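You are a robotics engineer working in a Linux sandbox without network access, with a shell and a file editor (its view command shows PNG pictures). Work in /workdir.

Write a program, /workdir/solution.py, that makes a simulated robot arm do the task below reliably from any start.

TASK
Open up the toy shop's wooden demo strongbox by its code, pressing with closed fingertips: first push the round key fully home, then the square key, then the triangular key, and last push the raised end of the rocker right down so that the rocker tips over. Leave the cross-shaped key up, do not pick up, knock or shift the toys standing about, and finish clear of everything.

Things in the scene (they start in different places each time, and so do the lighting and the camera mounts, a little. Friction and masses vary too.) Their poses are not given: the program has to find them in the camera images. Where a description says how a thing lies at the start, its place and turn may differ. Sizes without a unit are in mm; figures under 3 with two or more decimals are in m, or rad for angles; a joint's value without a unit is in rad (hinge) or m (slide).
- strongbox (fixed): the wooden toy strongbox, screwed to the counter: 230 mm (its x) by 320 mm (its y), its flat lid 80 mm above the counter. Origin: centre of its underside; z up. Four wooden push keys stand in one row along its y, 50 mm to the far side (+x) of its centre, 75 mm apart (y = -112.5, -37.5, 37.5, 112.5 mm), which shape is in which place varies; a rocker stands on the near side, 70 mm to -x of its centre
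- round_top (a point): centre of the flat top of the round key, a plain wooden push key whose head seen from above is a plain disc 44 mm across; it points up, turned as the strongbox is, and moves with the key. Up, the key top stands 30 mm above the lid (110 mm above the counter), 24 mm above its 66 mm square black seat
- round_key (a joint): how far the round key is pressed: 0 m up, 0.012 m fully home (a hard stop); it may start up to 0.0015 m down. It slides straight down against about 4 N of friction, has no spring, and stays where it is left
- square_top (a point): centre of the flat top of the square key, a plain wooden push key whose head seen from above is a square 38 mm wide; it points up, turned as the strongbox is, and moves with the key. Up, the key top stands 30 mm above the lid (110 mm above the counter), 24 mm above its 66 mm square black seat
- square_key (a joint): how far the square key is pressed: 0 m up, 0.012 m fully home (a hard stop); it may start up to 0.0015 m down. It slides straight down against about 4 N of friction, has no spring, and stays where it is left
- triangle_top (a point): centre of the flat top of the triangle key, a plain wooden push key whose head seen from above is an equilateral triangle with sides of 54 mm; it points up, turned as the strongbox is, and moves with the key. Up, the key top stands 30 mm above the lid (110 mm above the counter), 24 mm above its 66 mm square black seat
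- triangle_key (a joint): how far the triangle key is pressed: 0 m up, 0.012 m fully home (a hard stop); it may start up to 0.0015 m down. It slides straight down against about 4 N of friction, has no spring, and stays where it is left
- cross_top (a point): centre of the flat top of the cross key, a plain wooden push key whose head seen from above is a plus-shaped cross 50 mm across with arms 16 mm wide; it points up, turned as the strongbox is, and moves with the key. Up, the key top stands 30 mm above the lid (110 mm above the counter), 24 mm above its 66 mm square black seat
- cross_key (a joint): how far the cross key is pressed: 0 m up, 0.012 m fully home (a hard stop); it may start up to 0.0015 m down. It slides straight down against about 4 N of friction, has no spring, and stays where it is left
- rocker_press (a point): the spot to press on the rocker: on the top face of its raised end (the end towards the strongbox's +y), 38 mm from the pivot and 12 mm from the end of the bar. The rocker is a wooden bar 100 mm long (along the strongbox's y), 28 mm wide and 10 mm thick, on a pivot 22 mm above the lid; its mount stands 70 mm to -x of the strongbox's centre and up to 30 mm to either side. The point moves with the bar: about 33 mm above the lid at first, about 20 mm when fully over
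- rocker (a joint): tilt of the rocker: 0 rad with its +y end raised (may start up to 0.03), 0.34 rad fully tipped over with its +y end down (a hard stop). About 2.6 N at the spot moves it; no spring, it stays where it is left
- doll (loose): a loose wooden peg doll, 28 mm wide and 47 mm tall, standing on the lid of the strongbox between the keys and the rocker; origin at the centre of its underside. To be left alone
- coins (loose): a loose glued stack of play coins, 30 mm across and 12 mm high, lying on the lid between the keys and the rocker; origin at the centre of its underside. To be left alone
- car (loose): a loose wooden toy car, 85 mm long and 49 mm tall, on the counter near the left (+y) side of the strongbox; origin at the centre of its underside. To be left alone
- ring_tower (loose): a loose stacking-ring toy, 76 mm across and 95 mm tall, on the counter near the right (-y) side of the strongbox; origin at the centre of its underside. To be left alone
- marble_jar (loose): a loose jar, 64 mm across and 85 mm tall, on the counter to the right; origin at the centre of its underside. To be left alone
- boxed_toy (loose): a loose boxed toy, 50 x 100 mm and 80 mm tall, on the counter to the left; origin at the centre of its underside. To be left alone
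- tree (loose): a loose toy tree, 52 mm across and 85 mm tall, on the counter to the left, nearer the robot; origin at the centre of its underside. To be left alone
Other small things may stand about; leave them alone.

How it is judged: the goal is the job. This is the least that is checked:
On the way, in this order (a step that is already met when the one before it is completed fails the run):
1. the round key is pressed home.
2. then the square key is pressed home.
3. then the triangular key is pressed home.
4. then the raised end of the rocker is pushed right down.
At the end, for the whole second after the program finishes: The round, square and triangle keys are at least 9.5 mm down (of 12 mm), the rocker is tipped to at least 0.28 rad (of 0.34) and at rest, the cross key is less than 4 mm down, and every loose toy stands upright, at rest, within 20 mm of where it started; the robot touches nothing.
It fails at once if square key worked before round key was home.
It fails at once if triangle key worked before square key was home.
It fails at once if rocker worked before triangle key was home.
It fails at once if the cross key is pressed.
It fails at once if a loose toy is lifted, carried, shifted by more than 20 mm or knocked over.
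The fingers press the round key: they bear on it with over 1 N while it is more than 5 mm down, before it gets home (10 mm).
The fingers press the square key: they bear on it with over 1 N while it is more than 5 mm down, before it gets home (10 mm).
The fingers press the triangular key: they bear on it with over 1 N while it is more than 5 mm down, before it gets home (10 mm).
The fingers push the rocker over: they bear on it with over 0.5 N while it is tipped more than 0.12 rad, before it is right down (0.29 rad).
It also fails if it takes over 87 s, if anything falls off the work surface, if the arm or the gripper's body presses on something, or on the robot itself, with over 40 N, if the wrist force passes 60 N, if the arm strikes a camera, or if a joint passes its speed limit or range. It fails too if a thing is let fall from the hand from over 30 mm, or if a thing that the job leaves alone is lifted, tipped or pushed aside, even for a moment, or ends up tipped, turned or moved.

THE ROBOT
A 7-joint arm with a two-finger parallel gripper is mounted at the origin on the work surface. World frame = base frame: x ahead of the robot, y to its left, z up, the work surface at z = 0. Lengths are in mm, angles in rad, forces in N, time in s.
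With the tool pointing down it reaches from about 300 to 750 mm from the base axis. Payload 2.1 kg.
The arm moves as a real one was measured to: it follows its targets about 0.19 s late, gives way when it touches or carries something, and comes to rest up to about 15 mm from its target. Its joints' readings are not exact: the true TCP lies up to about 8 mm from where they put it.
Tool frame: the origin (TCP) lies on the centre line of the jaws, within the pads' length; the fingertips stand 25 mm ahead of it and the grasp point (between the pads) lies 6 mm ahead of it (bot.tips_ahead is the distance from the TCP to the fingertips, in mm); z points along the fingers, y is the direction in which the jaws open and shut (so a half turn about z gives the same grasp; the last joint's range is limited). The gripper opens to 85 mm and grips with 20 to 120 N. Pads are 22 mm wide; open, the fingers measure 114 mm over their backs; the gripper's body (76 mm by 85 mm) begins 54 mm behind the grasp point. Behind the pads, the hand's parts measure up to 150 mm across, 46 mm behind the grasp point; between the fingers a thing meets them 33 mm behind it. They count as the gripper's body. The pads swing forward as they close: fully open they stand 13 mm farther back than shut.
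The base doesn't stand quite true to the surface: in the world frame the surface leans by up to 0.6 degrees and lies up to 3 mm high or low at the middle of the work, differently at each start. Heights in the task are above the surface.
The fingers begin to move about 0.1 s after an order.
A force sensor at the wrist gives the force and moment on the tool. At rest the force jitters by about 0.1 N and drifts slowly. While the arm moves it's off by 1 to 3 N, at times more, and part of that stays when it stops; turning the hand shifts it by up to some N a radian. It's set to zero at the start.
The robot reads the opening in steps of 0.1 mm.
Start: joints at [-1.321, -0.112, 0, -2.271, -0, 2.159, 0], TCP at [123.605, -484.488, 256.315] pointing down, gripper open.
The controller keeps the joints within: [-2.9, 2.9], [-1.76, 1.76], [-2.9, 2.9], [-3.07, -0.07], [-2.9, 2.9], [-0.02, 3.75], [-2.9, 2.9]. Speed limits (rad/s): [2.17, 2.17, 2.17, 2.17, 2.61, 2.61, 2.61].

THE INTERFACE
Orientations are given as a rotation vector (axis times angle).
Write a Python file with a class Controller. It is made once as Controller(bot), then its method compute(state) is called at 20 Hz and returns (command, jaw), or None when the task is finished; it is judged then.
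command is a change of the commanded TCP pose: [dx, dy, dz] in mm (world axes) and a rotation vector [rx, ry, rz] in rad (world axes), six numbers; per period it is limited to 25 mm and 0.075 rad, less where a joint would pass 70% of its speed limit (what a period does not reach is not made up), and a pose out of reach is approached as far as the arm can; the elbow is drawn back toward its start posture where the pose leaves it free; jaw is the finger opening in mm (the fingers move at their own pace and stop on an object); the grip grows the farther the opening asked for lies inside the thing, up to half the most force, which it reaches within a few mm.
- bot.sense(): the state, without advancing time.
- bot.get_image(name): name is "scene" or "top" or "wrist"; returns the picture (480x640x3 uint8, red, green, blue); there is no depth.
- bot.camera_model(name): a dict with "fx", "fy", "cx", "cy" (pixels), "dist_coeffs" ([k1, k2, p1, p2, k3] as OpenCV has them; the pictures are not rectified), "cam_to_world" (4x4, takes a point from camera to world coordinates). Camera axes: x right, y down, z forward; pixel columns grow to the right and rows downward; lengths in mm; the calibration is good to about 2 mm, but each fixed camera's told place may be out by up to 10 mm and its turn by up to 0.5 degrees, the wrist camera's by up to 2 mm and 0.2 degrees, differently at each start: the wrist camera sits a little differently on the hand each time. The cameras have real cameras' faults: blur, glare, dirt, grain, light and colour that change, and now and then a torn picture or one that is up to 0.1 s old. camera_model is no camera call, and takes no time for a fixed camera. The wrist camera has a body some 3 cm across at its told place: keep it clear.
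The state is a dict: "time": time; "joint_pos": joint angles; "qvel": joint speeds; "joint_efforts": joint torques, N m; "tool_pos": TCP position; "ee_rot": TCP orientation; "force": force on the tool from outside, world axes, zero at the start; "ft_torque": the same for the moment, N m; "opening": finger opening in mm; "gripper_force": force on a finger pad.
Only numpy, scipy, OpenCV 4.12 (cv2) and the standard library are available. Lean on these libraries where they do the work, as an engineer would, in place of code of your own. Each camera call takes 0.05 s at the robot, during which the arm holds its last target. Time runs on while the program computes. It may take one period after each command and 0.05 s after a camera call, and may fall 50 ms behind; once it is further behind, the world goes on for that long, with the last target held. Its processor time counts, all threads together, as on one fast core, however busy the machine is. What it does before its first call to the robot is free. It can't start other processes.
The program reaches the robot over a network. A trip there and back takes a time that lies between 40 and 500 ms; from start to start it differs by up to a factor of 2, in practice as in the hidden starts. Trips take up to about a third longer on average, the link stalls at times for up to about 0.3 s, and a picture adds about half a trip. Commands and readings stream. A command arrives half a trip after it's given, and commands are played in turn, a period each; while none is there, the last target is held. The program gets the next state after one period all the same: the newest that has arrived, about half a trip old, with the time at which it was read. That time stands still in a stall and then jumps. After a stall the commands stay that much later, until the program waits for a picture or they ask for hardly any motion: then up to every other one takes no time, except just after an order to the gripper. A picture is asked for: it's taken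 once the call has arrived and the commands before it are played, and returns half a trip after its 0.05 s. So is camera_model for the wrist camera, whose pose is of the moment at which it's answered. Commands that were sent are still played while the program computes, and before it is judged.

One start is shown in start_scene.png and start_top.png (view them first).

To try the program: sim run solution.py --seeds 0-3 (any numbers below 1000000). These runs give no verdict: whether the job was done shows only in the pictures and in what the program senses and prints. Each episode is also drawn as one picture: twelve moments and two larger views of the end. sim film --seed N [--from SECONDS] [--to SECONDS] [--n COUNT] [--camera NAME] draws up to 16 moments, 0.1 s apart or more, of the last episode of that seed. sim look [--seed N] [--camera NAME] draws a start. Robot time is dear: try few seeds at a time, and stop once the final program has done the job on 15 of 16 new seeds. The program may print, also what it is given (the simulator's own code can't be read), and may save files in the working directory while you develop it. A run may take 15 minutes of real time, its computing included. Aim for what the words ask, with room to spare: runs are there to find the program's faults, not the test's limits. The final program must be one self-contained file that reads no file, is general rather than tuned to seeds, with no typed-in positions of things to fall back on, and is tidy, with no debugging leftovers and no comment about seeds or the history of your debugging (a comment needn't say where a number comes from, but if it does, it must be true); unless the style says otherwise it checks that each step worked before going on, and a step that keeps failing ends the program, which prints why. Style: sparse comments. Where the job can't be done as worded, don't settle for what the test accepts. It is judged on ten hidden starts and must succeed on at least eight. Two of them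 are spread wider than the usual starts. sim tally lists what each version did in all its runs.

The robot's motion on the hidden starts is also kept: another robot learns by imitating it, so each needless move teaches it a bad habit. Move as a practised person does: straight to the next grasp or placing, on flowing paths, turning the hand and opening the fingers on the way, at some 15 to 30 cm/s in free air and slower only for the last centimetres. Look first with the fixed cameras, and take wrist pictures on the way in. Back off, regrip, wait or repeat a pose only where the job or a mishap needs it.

View /workdir/start_scene.png

View /workdir/start_top.png

```bash
cd /workdir; ls -la; sim --help; sim run --help; sim look --help; sim film --help; nproc; python3 -V
```

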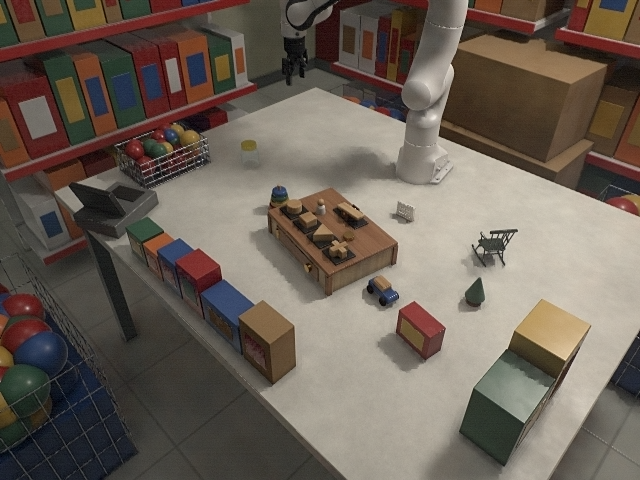

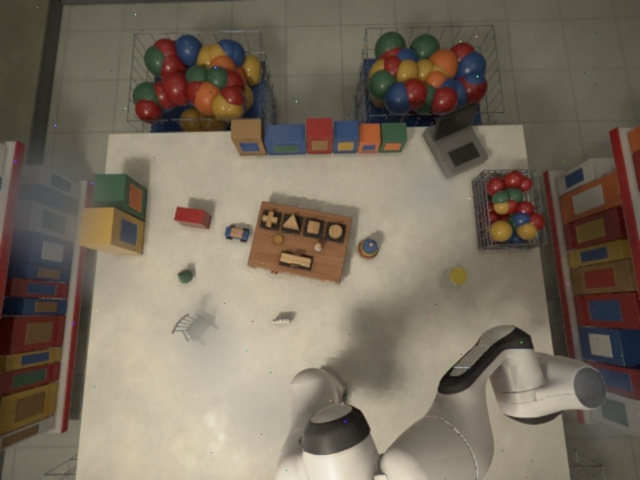

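```text
total 820
drwxr-xr-x  3 agent agent   4096 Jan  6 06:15 .
drwxr-xr-x 23 root  root    4096 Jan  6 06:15 ..
drwxr-xr-x  2 agent agent   4096 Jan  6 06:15 pics
-rw-r--r--  1 agent agent 478240 Jan  1  1970 start_scene.png
-rw-r--r--  1 agent agent 344593 Jan  1  1970 start_top.png
usage: sim [-h] {run,look,film,tally} ...

positional arguments:
  {run,look,film,tally}

options:
  -h, --help            show this help message and exit
usage: sim run [-h] [--seeds SEEDS] [--film] program

positional arguments:
  program

options:
  -h, --help     show this help message and exit
  --seeds SEEDS
  --film
usage: sim look [-h] [--seed SEED] [--camera CAMERA]

options:
  -h, --help       show this help message and exit
  --seed SEED
  --camera CAMERA
usage: sim film [-h] [--seed SEED] [--from START] [--to STOP] [--n N]
                [--camera CAMERA]

options:
  -h, --help       show this help message and exit
  --seed SEED
  --from START
  --to STOP
  --n N
  --camera CAMERA
4
Python 3.13.15
```

```bash
cd /workdir; mkdir -p d; cat > probe0.py <<'E'
import numpy as np, cv2, pickle, os, time
class Controller:
    def __init__(s,bot):
        s.bot=bot
        st=bot.sense(); print(st, bot.tips_ahead, [a for a in dir(bot) if a[0]!='_'])
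        D={'st':st}
        for n in ('top','scene','wrist'):
            D[n]=bot.get_image(n); print(bot.sense()['time']); D[n+'_m']=bot.camera_model(n); print(n,D[n+'_m'],bot.sense()['time'])
        k=len([f for f in os.listdir('/workdir/d') if f.startswith('s')])
        pickle.dump(D,open(f'/workdir/d/s{time.time():.3f}.pkl','wb'))
    def compute(s,st): return None
E
sim run probe0.py --seeds 0-1; ls d pics; sim look --seed 2 --camera top; sim tally
```

```text
seed 0: ran (4.22 s)
  peaks (forces smoothed over 0.04 s; joint_speed as a share of its limit): {'wrist_N': 0.07, 'joint_speed': 0.0}
  printed:
    {'time': 0.0, 'joint_pos': array([-1.32100530e+00, -1.12233873e-01,  1.39209379e-04, -2.27081246e+00,
            4.85879063e-08,  2.15943159e+00,  1.13811561e-05]), 'qvel': array([-0.00200782, -0.00107334, -0.00170572, -0.00033999,  0.00046174,
            0.00377069,  0.00068133]), 'joint_efforts': array([-6.95079268e-02, -2.57311965e+01, -1.68768247e-01,  2.24083139e+01,
            5.82690868e-01,  2.41793454e+00,  1.34344479e-02]), 'tool_pos': array([ 123.69360913, -484.57100115,  256.64663714]), 'ee_rot': array([ 2.48056453e+00, -1.92692454e+00,  1.04298735e-03]), 'force': array([0., 0., 0.]), 'ft_torque': array([-0.00425099, -0.0027497 , -0.00639417]), 'gripper_force': 0.0, 'opening': 85.44600000000001} 25.0 ['MotionError', 'camera_model', 'get_image', 'sense', 'tips_ahead']
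    0.525
    top {'fx': 349.21333333333337, 'fy': 349.21333333333337, 'cx': 317.3733333333333, 'cy': 245.17999999999998, 'dist_coeffs': array([0., 0., 0., 0., 0.]), 'cam_to_world': array([[-2.89944671e-02, -9.79397101e-01,  1.99851545e-01,
             2.79309378e+02],
           [-9.99547292e-01,  3.00149226e-02,  2.07747767e-03,
            -1.17559454e+01],
           [-8.03320426e-03, -1.99700835e-01, -9.79823986e-01,
             1.21535332e+03],
           [ 0.00000000e+00,  0.00000000e+00,  0.00000000e+00,
             1.00000000e+00]])} 0.525
    1.3167
    scene {'fx': 493.37, 'fy': 493.37, 'cx': 316.42, 'cy': 217.2, 'dist_coeffs': array([0., 0., 0., 0., 0.]), 'cam_to_world': array([[-7.13668663e-01,  4.25656320e-01, -5.56321613e-01,
             1.29201155e+03],
           [ 7.00313531e-01,  4.51054372e-01, -5.53272908e-01,
             8.10855117e+02],
           [ 1.54271855e-02, -7.84453090e-01, -6.19996251e-01,
             9.86267291e+02],
           [ 0.00000000e+00,  0.00000000e+00,  0.00000000e+00,
             1.00000000e+00]])} 1.3167
    2.0833
    wrist {'fx': 307.06666666666666, 'fy': 323.46666666666664, 'cx': 319.5, 'cy': 239.5, 'dist_coeffs': array([0.0112, 0.0008, 0.    , 0.    , 0.    ]), 'cam_to_world': array([[ 9.69075936e-01,  2.33745913e-01,  7.90865293e-02,
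             8.18942290e+01],
           [ 2.46762428e-01, -9.17478950e-01, -3.11994680e-01,
            -4.09061132e+02],
           [-3.67255275e-04,  3.21862120e-01, -9.46786481e-01,
             3.73545624e+02],
           [ 0.00000000e+00,  0.00000000e+00,  0.00000000e+00,
             1.00000000e+00]])} 2.5833
seed 1: ran (4.14 s, 0.05 s of it while the program computed)
  peaks (forces smoothed over 0.04 s; joint_speed as a share of its limit): {'wrist_N': 0.05, 'joint_speed': 0.0}
  printed:
    {'time': 0.0, 'joint_pos': array([-1.32099868e+00, -1.12230676e-01,  5.96617871e-05, -2.27082191e+00,
            1.96288976e-06,  2.15944911e+00, -3.08174218e-06]), 'qvel': array([-1.63832079e-03,  3.29949000e-06,  2.43544241e-03,  2.12290228e-03,
            1.49822080e-03,  1.83196737e-03,  6.86073430e-04]), 'joint_efforts': array([ 1.91512264e-01, -2.58062012e+01,  1.27522953e-01,  2.24017154e+01,
            6.04055649e-01,  2.41817612e+00,  1.12042778e-02]), 'tool_pos': array([ 123.65958848, -484.58015045,  256.64229639]), 'ee_rot': array([ 2.48051182e+00, -1.92700098e+00,  1.05911443e-03]), 'force': array([0., 0., 0.]), 'ft_torque': array([ 0.00630983, -0.0144366 ,  0.00427121]), 'gripper_force': 0.0, 'opening': 85.44600000000001} 25.0 ['MotionError', 'camera_model', 'get_image', 'sense', 'tips_ahead']
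    0.55
    top {'fx': 349.21333333333337, 'fy': 349.21333333333337, 'cx': 317.3733333333333, 'cy': 245.17999999999998, 'dist_coeffs': array([0., 0., 0., 0., 0.]), 'cam_to_world': array([[-4.07016301e-02, -9.78914652e-01,  2.00173626e-01,
             2.66847181e+02],
           [-9.99109228e-01,  4.21078811e-02,  2.77083238e-03,
             7.76630160e+00],
           [-1.11412956e-02, -1.99882539e-01, -9.79756522e-01,
             1.23241669e+03],
           [ 0.00000000e+00,  0.00000000e+00,  0.00000000e+00,
             1.00000000e+00]])} 0.55
    1.3417
    scene {'fx': 493.37, 'fy': 493.37, 'cx': 316.42, 'cy': 217.2, 'dist_coeffs': array([0., 0., 0., 0., 0.]), 'cam_to_world': array([[-7.01723715e-01,  4.25145111e-01, -5.71695254e-01,
             1.30408488e+03],
           [ 7.12334483e-01,  4.33075337e-01, -5.52290990e-01,
             7.96597504e+02],
           [ 1.27833007e-02, -7.94793928e-01, -6.06744757e-01,
             9.29805117e+02],
           [ 0.00000000e+00,  0.00000000e+00,  0.00000000e+00,
             1.00000000e+00]])} 1.3417
    2.0917
    wrist {'fx': 307.06666666666666, 'fy': 323.46666666666664, 'cx': 319.5, 'cy': 239.5, 'dist_coeffs': array([0.0112, 0.0008, 0.    , 0.    , 0.    ]), 'cam_to_world': array([[ 9.69093052e-01,  2.33679975e-01,  7.90716476e-02,
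             8.18640340e+01],
           [ 2.46695210e-01, -9.17495992e-01, -3.11997720e-01,
            -4.09066011e+02],
           [-3.59699540e-04,  3.21861419e-01, -9.46786722e-01,
             3.73546746e+02],
           [ 0.00000000e+00,  0.00000000e+00,  0.00000000e+00,
             1.00000000e+00]])} 2.6
2 run
d:
s1799216165.519.pkl
s1799216165.943.pkl

pics:
picture: /workdir/pics/look_1.png
version 1, probe0.py: 2 runs, on seeds 0-1; peak wrist force 0 N, highest fall 0 mm, largest shift of a thing to be left alone 0 mm
The program as it stands hasn't run.
```

```bash
cd /workdir; for s in 3 4 5 6 7 8 9 10 11 12; do sim look --seed $s --camera top; done; cat > v.py <<'E'
import pickle,glob,cv2,numpy as np
ims=[cv2.imread(f) for f in sorted(glob.glob('pics/look_*.png'))]
print([i.shape for i in ims])
D=[pickle.load(open(f,'rb')) for f in sorted(glob.glob('d/s*.pkl'))]
ims=[D[1]['top'][...,::-1]]+ims
t=[cv2.resize(i[140:340,190:430],None,fx=2,fy=2,interpolation=cv2.INTER_CUBIC) for i in ims]
cv2.imwrite('o.png',np.vstack([np.hstack(t[i:i+4]) for i in (0,4,8)]))
cv2.imwrite('o2.png',np.hstack([d['wrist'][...,::-1] for d in D]))
E
python3 v.py
```

View /workdir/o.png

View /workdir/o2.png

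```text
picture: /workdir/pics/look_2.png
picture: /workdir/pics/look_3.png
picture: /workdir/pics/look_4.png
picture: /workdir/pics/look_5.png
picture: /workdir/pics/look_6.png
picture: /workdir/pics/look_7.png
picture: /workdir/pics/look_8.png
picture: /workdir/pics/look_9.png
picture: /workdir/pics/look_10.png
picture: /workdir/pics/look_11.png
[(480, 640, 3), (480, 640, 3), (480, 640, 3), (480, 640, 3), (480, 640, 3), (480, 640, 3), (480, 640, 3), (480, 640, 3), (480, 640, 3), (480, 640, 3), (480, 640, 3)]
```

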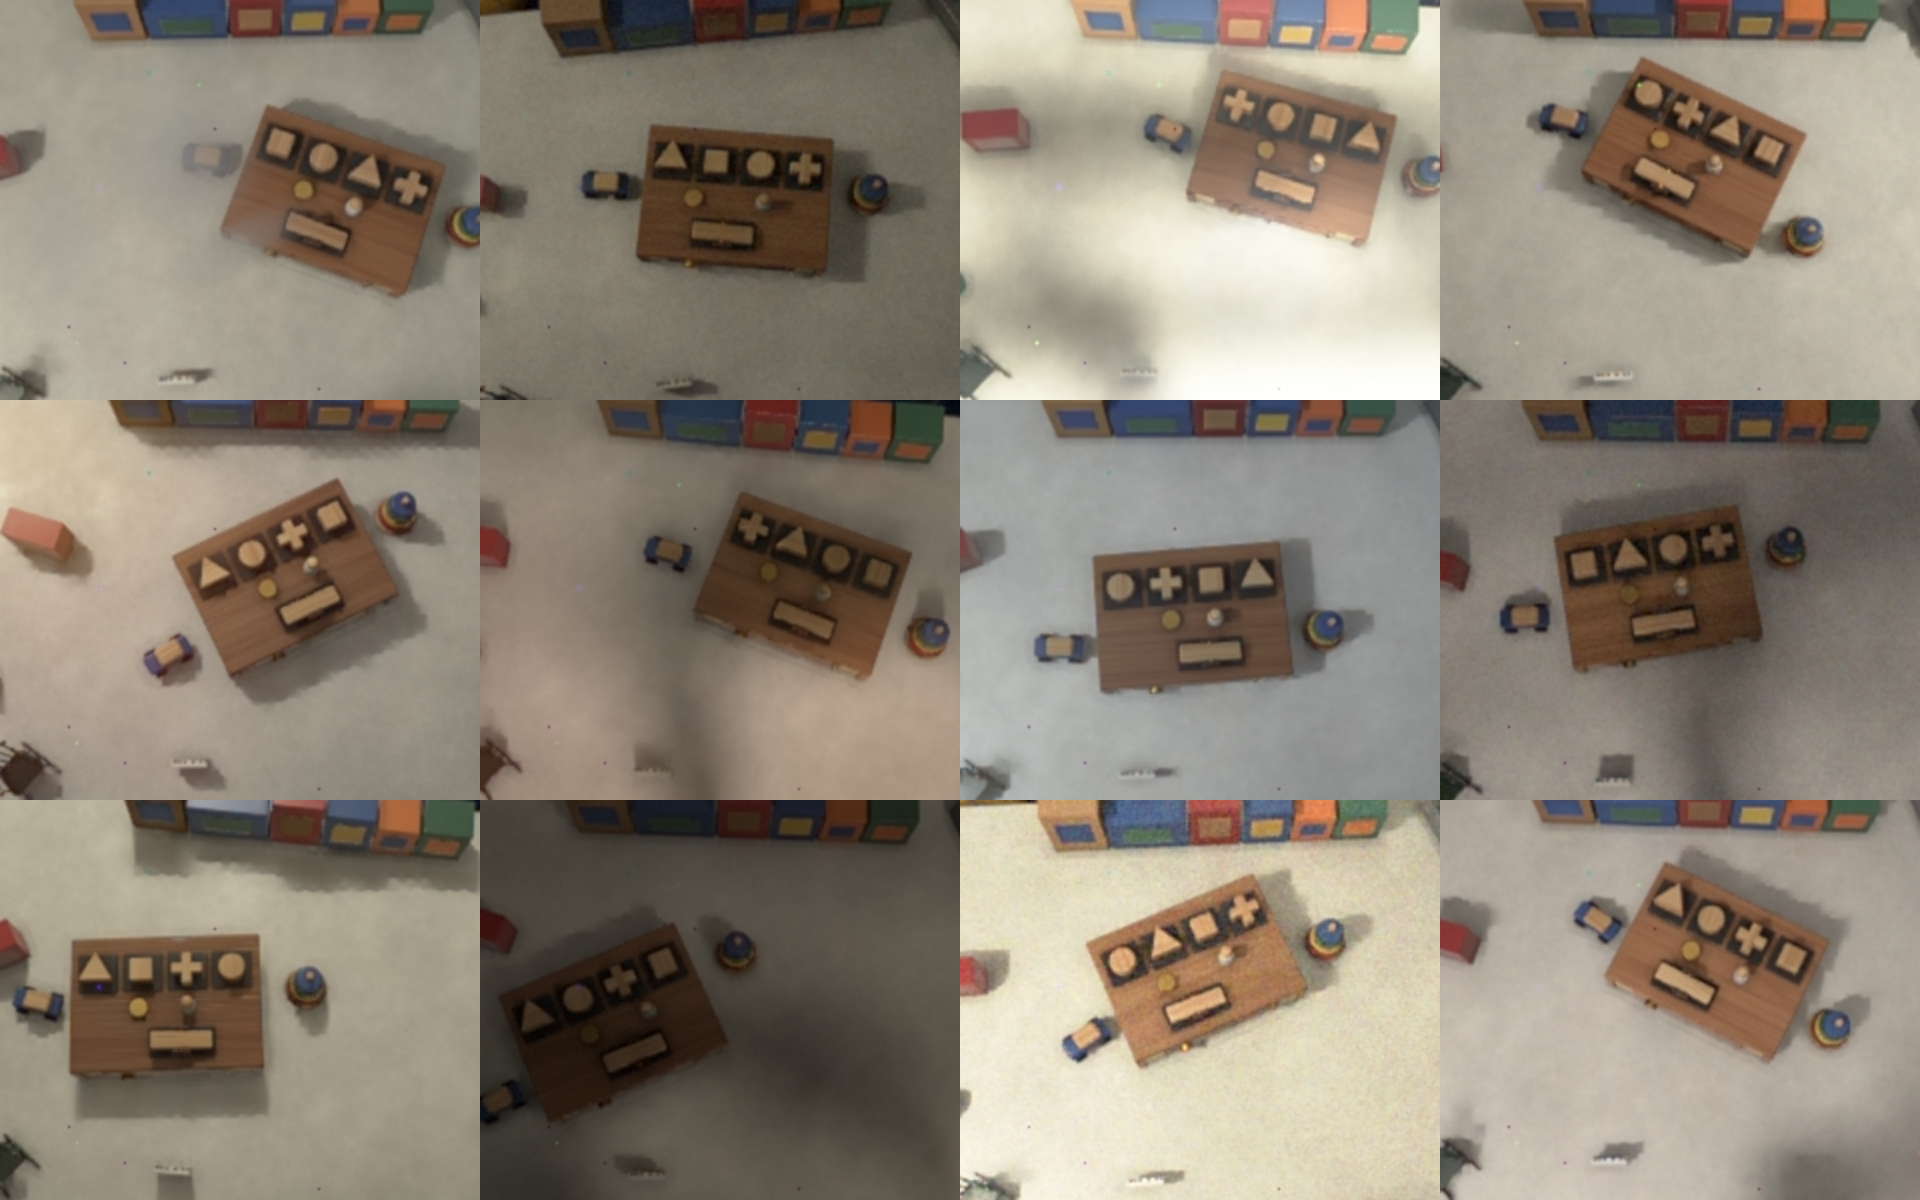

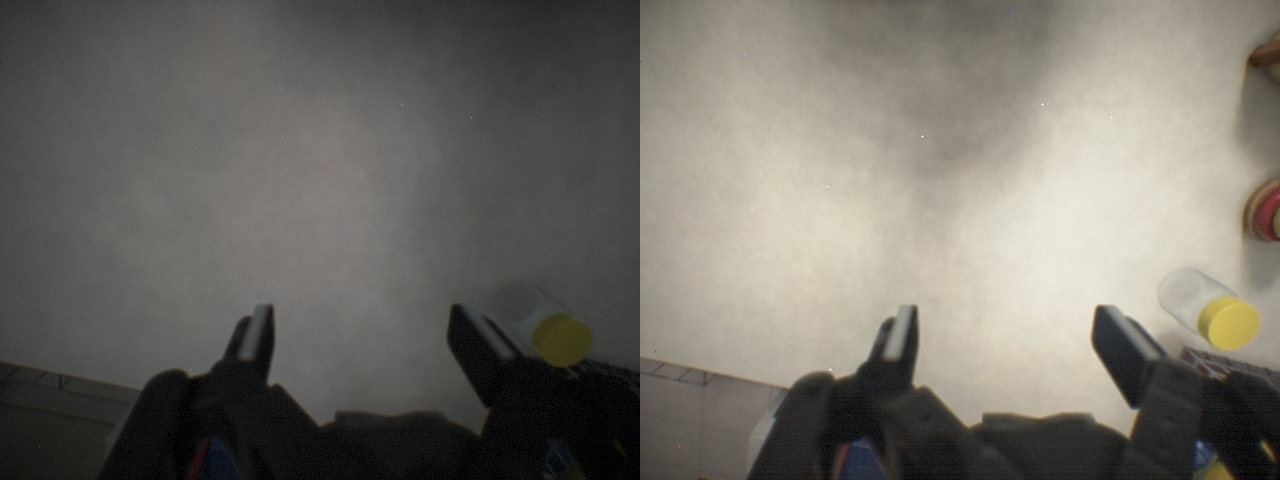

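```bash
cd /workdir; cat > vis.py <<'E'
import cv2
import numpy as np
from scipy.optimize import least_squares, linear_sum_assignment
from scipy.spatial.transform import Rotation as Rot

LID_Z, KEY_Z, KEY_X = 80.0, 110.0, 50.0
SLOTS = (-112.5, -37.5, 37.5, 112.5)
ROCKER_X, ROCKER_Z = -70.0, 107.0
SHAPES = ("round", "square", "triangle", "cross")

def pose(x, y, z, yaw):
    T = np.eye(4)
    T[:3, :3] = Rot.from_euler("z", yaw).as_matrix()
    T[:3, 3] = x, y, z
    return T

def apply(T, p):
    return np.asarray(p, float) @ T[:3, :3].T + T[:3, 3]

def grid(hx, hy, step):
    nx, ny = round(hx / step), round(hy / step)
    return np.meshgrid(np.arange(-nx, nx + 1) * step, np.arange(-ny, ny + 1) * step, indexing="ij")

def head(shape, x, y):
    ax, ay = abs(x), abs(y)
    if shape == "round":
        return 22 - np.hypot(x, y)
    if shape == "square":
        return 19 - np.maximum(ax, ay)
    if shape == "triangle":
        return 15.6 - np.maximum(-x, 0.5 * x + 0.866 * ay)
    return np.minimum(25 - np.maximum(ax, ay), 8 - np.minimum(ax, ay))

def soft(d, w):
    return (0.5 + 0.5 * np.tanh(d / w)).astype(np.float32)

class View:
    def __init__(self, image, model, cam_to_world):
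        self.image = image
        self.red = np.log(image[..., :2].astype(np.float32) @ np.float32([0.7, 0.3]) + 8)
        self.model = model
        self.to_cam = np.linalg.inv(cam_to_world)
    def project(self, p):
        m = self.model
        c = apply(self.to_cam, p)
        n = c[..., :2] / c[..., 2:]
        r2 = (n ** 2).sum(-1, keepdims=True)
        k = m["dist_coeffs"]
        n = n * (1 + r2 * (k[0] + r2 * (k[1] + r2 * k[4])))
        return n * (m["fx"], m["fy"]) + (m["cx"], m["cy"])
    def sample(self, p, src=None):
        uv = self.project(p).astype(np.float32)
        return cv2.remap(self.red if src is None else src, uv, None, cv2.INTER_LINEAR, borderMode=cv2.BORDER_REPLICATE)

def box_template(yaw, step):
    u, v = grid(200, 200, step)
    x, y = np.cos(yaw) * u + np.sin(yaw) * v, -np.sin(yaw) * u + np.cos(yaw) * v
    t = np.zeros(u.shape, np.float32)
    for s in SLOTS:
        t -= soft(33 - np.maximum(abs(x - KEY_X + 4), abs(y - s)), 3)
        t += 1.8 * soft(19 - np.hypot(x - KEY_X, y - s), 4)
    t -= 0.6*soft(np.minimum(24 - abs(x - ROCKER_X + 3), 50 - abs(y)), 3)
    t += 1.3*soft(np.minimum(14 - abs(x - ROCKER_X), 45 - abs(y)), 3)
    return t

def find_box(view, step=5.0):
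    u, v = grid(450, 560, step)
    plan = view.sample(np.dstack([u + 540, v, np.full_like(u, KEY_Z)]))
    plan = cv2.GaussianBlur(plan, (0, 0), 0.6) - cv2.GaussianBlur(plan, (0, 0), 4)
    best = (-1,)
    for yaw, t in TEMPLATES:
        score = cv2.matchTemplate(plan, t, cv2.TM_CCORR)
        i, j = np.unravel_index(score.argmax(), score.shape)
        if score[i,j] > best[0]:
            n = t.shape[0] // 2
            best = (score[i,j], u[i + n, j + n] + 540, v[i + n, j + n], yaw)
    return best
def hp(t): return t-cv2.GaussianBlur(t,(0,0),4)
TEMPLATES=[(a,hp(box_template(a,5.0))) for a in np.radians(np.arange(-60,61,3))]
E
cat > t1.py <<'E'
from vis import *
import pickle,glob,time
D=[pickle.load(open(f,'rb')) for f in sorted(glob.glob('d/s*.pkl'))]
m=D[0]['top_m']
L=[(d['top'],d['top_m']) for d in D]+[(cv2.imread(f)[...,::-1].copy(),m) for f in sorted(glob.glob('pics/look_*.png'))]
out=[]
for im,m in L:
    t=time.time();v=View(im,m,m['cam_to_world']);b=find_box(v);print(np.round(b,2),time.time()-t)
    x,y=grid(130,180,1.0)
    out.append(v.sample(apply(pose(b[1],b[2],0,b[3]),np.dstack([-x,-y,x*0+110])),im)[...,::-1])
cv2.imwrite('o.png',np.vstack([np.hstack(out[i:i+4]) for i in (0,4,8)]))
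E
python3 t1.py
```

View /workdir/o.png

```text
[1.4805e+02 4.8000e+02 1.6500e+02 2.1000e-01] 0.04182600975036621
[ 1.595e+02  5.300e+02 -1.400e+02 -3.700e-01] 0.03342103958129883
[ 1.7808e+02  5.3000e+02  1.0000e+01 -1.6000e-01] 0.03367447853088379
[ 1.0259e+02  5.9500e+02 -1.2500e+02 -3.1000e-01] 0.033501386642456055
[ 1.6831e+02  6.0500e+02  1.0000e+01 -5.2000e-01] 0.03188657760620117
[ 1.4783e+02  5.6000e+02 -4.0000e+01  4.2000e-01] 0.0358121395111084
[ 1.4556e+02  5.5000e+02 -1.0500e+02 -4.2000e-01] 0.03490734100341797
[1.4473e+02 5.0000e+02 5.0000e+01 5.0000e-02] 0.03443789482116699
[1.8037e+02 5.5000e+02 7.5000e+01 1.6000e-01] 0.03392744064331055
[152.34 525.   160.     0.  ] 0.033916473388671875
[1.8616e+02 4.9500e+02 2.1500e+02 3.7000e-01] 0.03382396697998047
[1.4808e+02 5.8000e+02 4.0000e+01 3.7000e-01] 0.04106855392456055
[ 1.6389e+02  5.9000e+02 -3.0000e+01 -5.2000e-01] 0.037507057189941406
```

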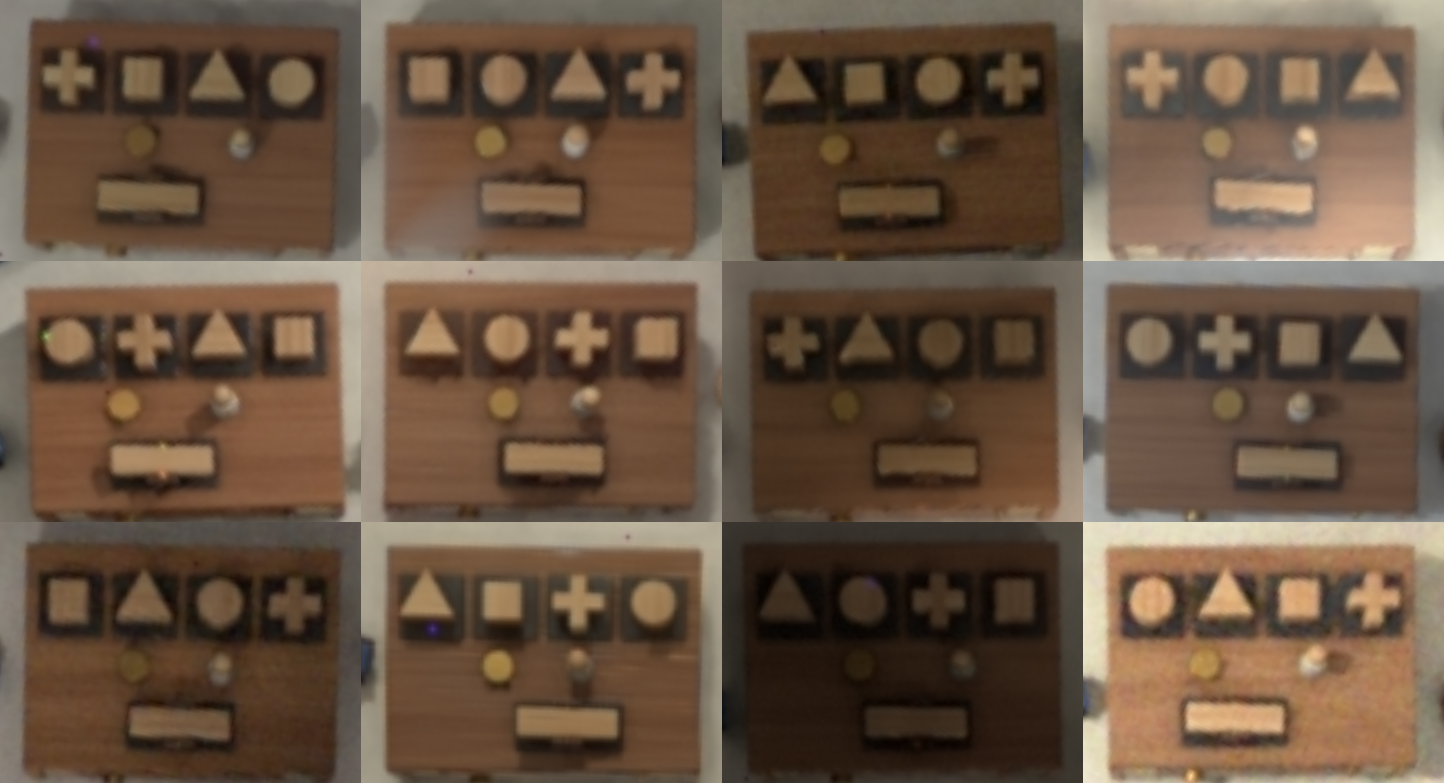

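```bash
cd /workdir; cat >> vis.py <<'E'

def match(view, box, centre, half, mask, reach, step):
    x, y = grid(*half, step)
    template = soft(mask(x, y), 1.5 * step)
    x, y = grid(half[0] + reach[0], half[1] + reach[1], step)
    patch = view.sample(apply(box, np.dstack([x, y, 0 * x]) + centre))
    score = cv2.matchTemplate(patch, template, cv2.TM_CCOEFF_NORMED)
    ij = np.unravel_index(score.argmax(), score.shape)
    off = (np.array(ij) - (np.array(score.shape) - 1) / 2) * step
    return score[ij], apply(box, np.add(centre, [*off, 0]))

def read_keys(view, box, reach, step):
    found = [[match(view, box, (KEY_X, s, KEY_Z), (28, 28), lambda x, y: head(n, x, y), (reach, reach), step) for s in SLOTS] for n in SHAPES]
    S = np.array([[f[0] for f in r] for r in found])
    _, slot = linear_sum_assignment(-S)
    return S, slot, np.array([found[i][s][1] for i, s in enumerate(slot)])

def fit2(slot, P):
    s=np.array(SLOTS)[slot]
    d=(P[:,:2]*s[:,None]).sum(0); yaw=np.arctan2(-d[0],d[1])
    c=P.mean(0)[:2]-KEY_X*np.array([np.cos(yaw),np.sin(yaw)])
    return pose(*c,0,yaw)
def bar(x,y): return np.minimum(14-abs(x),49.5-abs(y))
def survey(v):
    b=find_box(v); box=pose(b[1],b[2],0,b[3])
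    for r in (14,5):
        S,slot,P=read_keys(v,box,r,1.0); box=fit2(slot,P)
    sc,p=match(v,box,(ROCKER_X,0,ROCKER_Z),(20,56),bar,(8,40),1.0)
    return box,S,slot,sc,apply(np.linalg.inv(box),p)
E
cat > t2.py <<'E'
from vis import *
import pickle,glob,time,itertools
D=[pickle.load(open(f,'rb')) for f in sorted(glob.glob('d/s*.pkl'))]
m=D[0]['top_m']
L=[(d['top'],d['top_m']) for d in D]+[(cv2.imread(f)[...,::-1].copy(),m) for f in sorted(glob.glob('pics/look_*.png'))]
for im,m in L:
    t=time.time();v=View(im,m,m['cam_to_world']);box,S,slot,sc,p=survey(v)
    tot=sorted(S[range(4),q].sum() for q in itertools.permutations(range(4)))
    print(slot,S[range(4),slot].round(2),round(tot[-1]-tot[-2],2),round(sc,2),p.round(1),round(time.time()-t,3))
E
python3 t2.py
cat vis.py > probe1.py; cat >> probe1.py <<'E'
import pickle,time
class Controller:
    def __init__(s,bot):
        s.bot=bot; s.D={'log':[],'w':[]}; s.st=bot.sense(); s.g=s.run()
        s.p=s.st['tool_pos'].copy(); s.R=Rot.from_rotvec(s.st['ee_rot']); s.jaw=0
    def compute(s,st):
        s.st=st
        r=next(s.g,None)
        s.D['log'].append((st,s.p.copy(),s.R.as_rotvec()))
        if r is None: pickle.dump(s.D,open(f'/workdir/d/p{time.time():.3f}.pkl','wb'))
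        return r
    def go(s,p,T,R=None):
        p0=s.p.copy();R0=s.R; rv=(R*R0.inv()).as_rotvec() if R is not None else np.zeros(3); n=round(T*20);u0=0
        for i in range(1,n+1):
            u=i/n;u=u**3*(10-15*u+6*u*u); d=np.r_[(p-p0),rv]*(u-u0);u0=u
            s.p=s.p+d[:3]; s.R=Rot.from_rotvec(d[3:])*s.R
            yield d,0
    def shot(s):
        im=s.bot.get_image('wrist');st=s.bot.sense();m=s.bot.camera_model('wrist');s.D['w'].append((im,m,st,s.bot.sense()))
    def run(s):
        m=s.bot.camera_model('top');im=s.bot.get_image('top');s.D['top']=(im,m)
        box,S,slot,sc,p=survey(View(im,m,m['cam_to_world']))
        R=Rot.from_matrix(box[:3,:3])*Rot.from_euler('x',np.pi)
        k=lambda i,z:apply(box,[KEY_X,SLOTS[slot[i]],z+25])
        yield from s.go(k(0,175),3.5,R); yield from s.go(s.p,1.5); s.shot()
        yield from s.go(k(0,125),1); yield from s.go(s.p,1);
        yield from s.go(k(0,82),2.5); yield from s.go(s.p,1);s.shot()
        yield from s.go(k(0,135),1); yield from s.go(k(1,135),1.2);yield from s.go(s.p,1);s.shot()
        yield from s.go(k(1,82),1.2); yield from s.go(s.p,1)
        yield from s.go(k(1,165),1); yield from s.go(apply(box,[-70,p[1]+38,185]),1.2);yield from s.go(s.p,1);s.shot()
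E
sim run probe1.py --seeds 2-3; ls pics d
```

```text
[0 2 1 3] [0.95 0.95 0.91 0.9 ] 0.11 0.91 [-68.  29. 107.] 0.125
[2 3 1 0] [0.94 0.91 0.9  0.89] 0.1 0.89 [-68.   9. 107.] 0.121
[1 2 3 0] [0.92 0.92 0.89 0.87] 0.11 0.9 [-68.  17. 107.] 0.123
[2 1 0 3] [0.94 0.95 0.93 0.92] 0.11 0.89 [-67.  -2. 107.] 0.118
[3 0 1 2] [0.89 0.88 0.9  0.84] 0.12 0.9 [-68.  22. 107.] 0.12
[2 0 3 1] [0.94 0.92 0.93 0.91] 0.08 0.93 [-70. -10. 107.] 0.12
[1 0 2 3] [0.94 0.93 0.9  0.86] 0.1 0.88 [-67. -23. 107.] 0.12
[3 1 0 2] [0.95 0.93 0.94 0.92] 0.1 0.94 [-70. -27. 107.] 0.123
[1 3 2 0] [0.93 0.92 0.88 0.88] 0.1 0.91 [-70.  -0. 107.] 0.119
[0 2 3 1] [0.92 0.91 0.9  0.86] 0.11 0.93 [-70. -28. 107.] 0.117
[2 0 3 1] [0.92 0.92 0.88 0.87] 0.1 0.93 [-71. -15. 107.] 0.12
[3 1 2 0] [0.91 0.92 0.91 0.88] 0.09 0.92 [-67.  29. 107.] 0.118
[2 0 3 1] [0.94 0.93 0.87 0.88] 0.11 0.92 [-68.  27. 107.] 0.117
seed 2: ran (25.17 s, 0.22 s of it while the program computed)
  peaks (forces smoothed over 0.04 s; joint_speed as a share of its limit): {'wrist_N': 14.68, 'joint_speed': 0.27}
seed 3: ran (25.93 s)
  peaks (forces smoothed over 0.04 s; joint_speed as a share of its limit): {'wrist_N': 13.84, 'joint_speed': 0.46}
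seed 2 drawn, picture: /workdir/pics/film_4_2.png
seed 3 drawn, picture: /workdir/pics/film_4_3.png
2 run
d:
p1799216404.443.pkl
p1799216405.220.pkl
s1799216165.519.pkl
s1799216165.943.pkl

pics:
film_4_2.png
film_4_3.png
look_1.png
look_10.png
look_11.png
look_2.png
look_3.png
look_4.png
look_5.png
look_6.png
look_7.png
look_8.png
look_9.png
```

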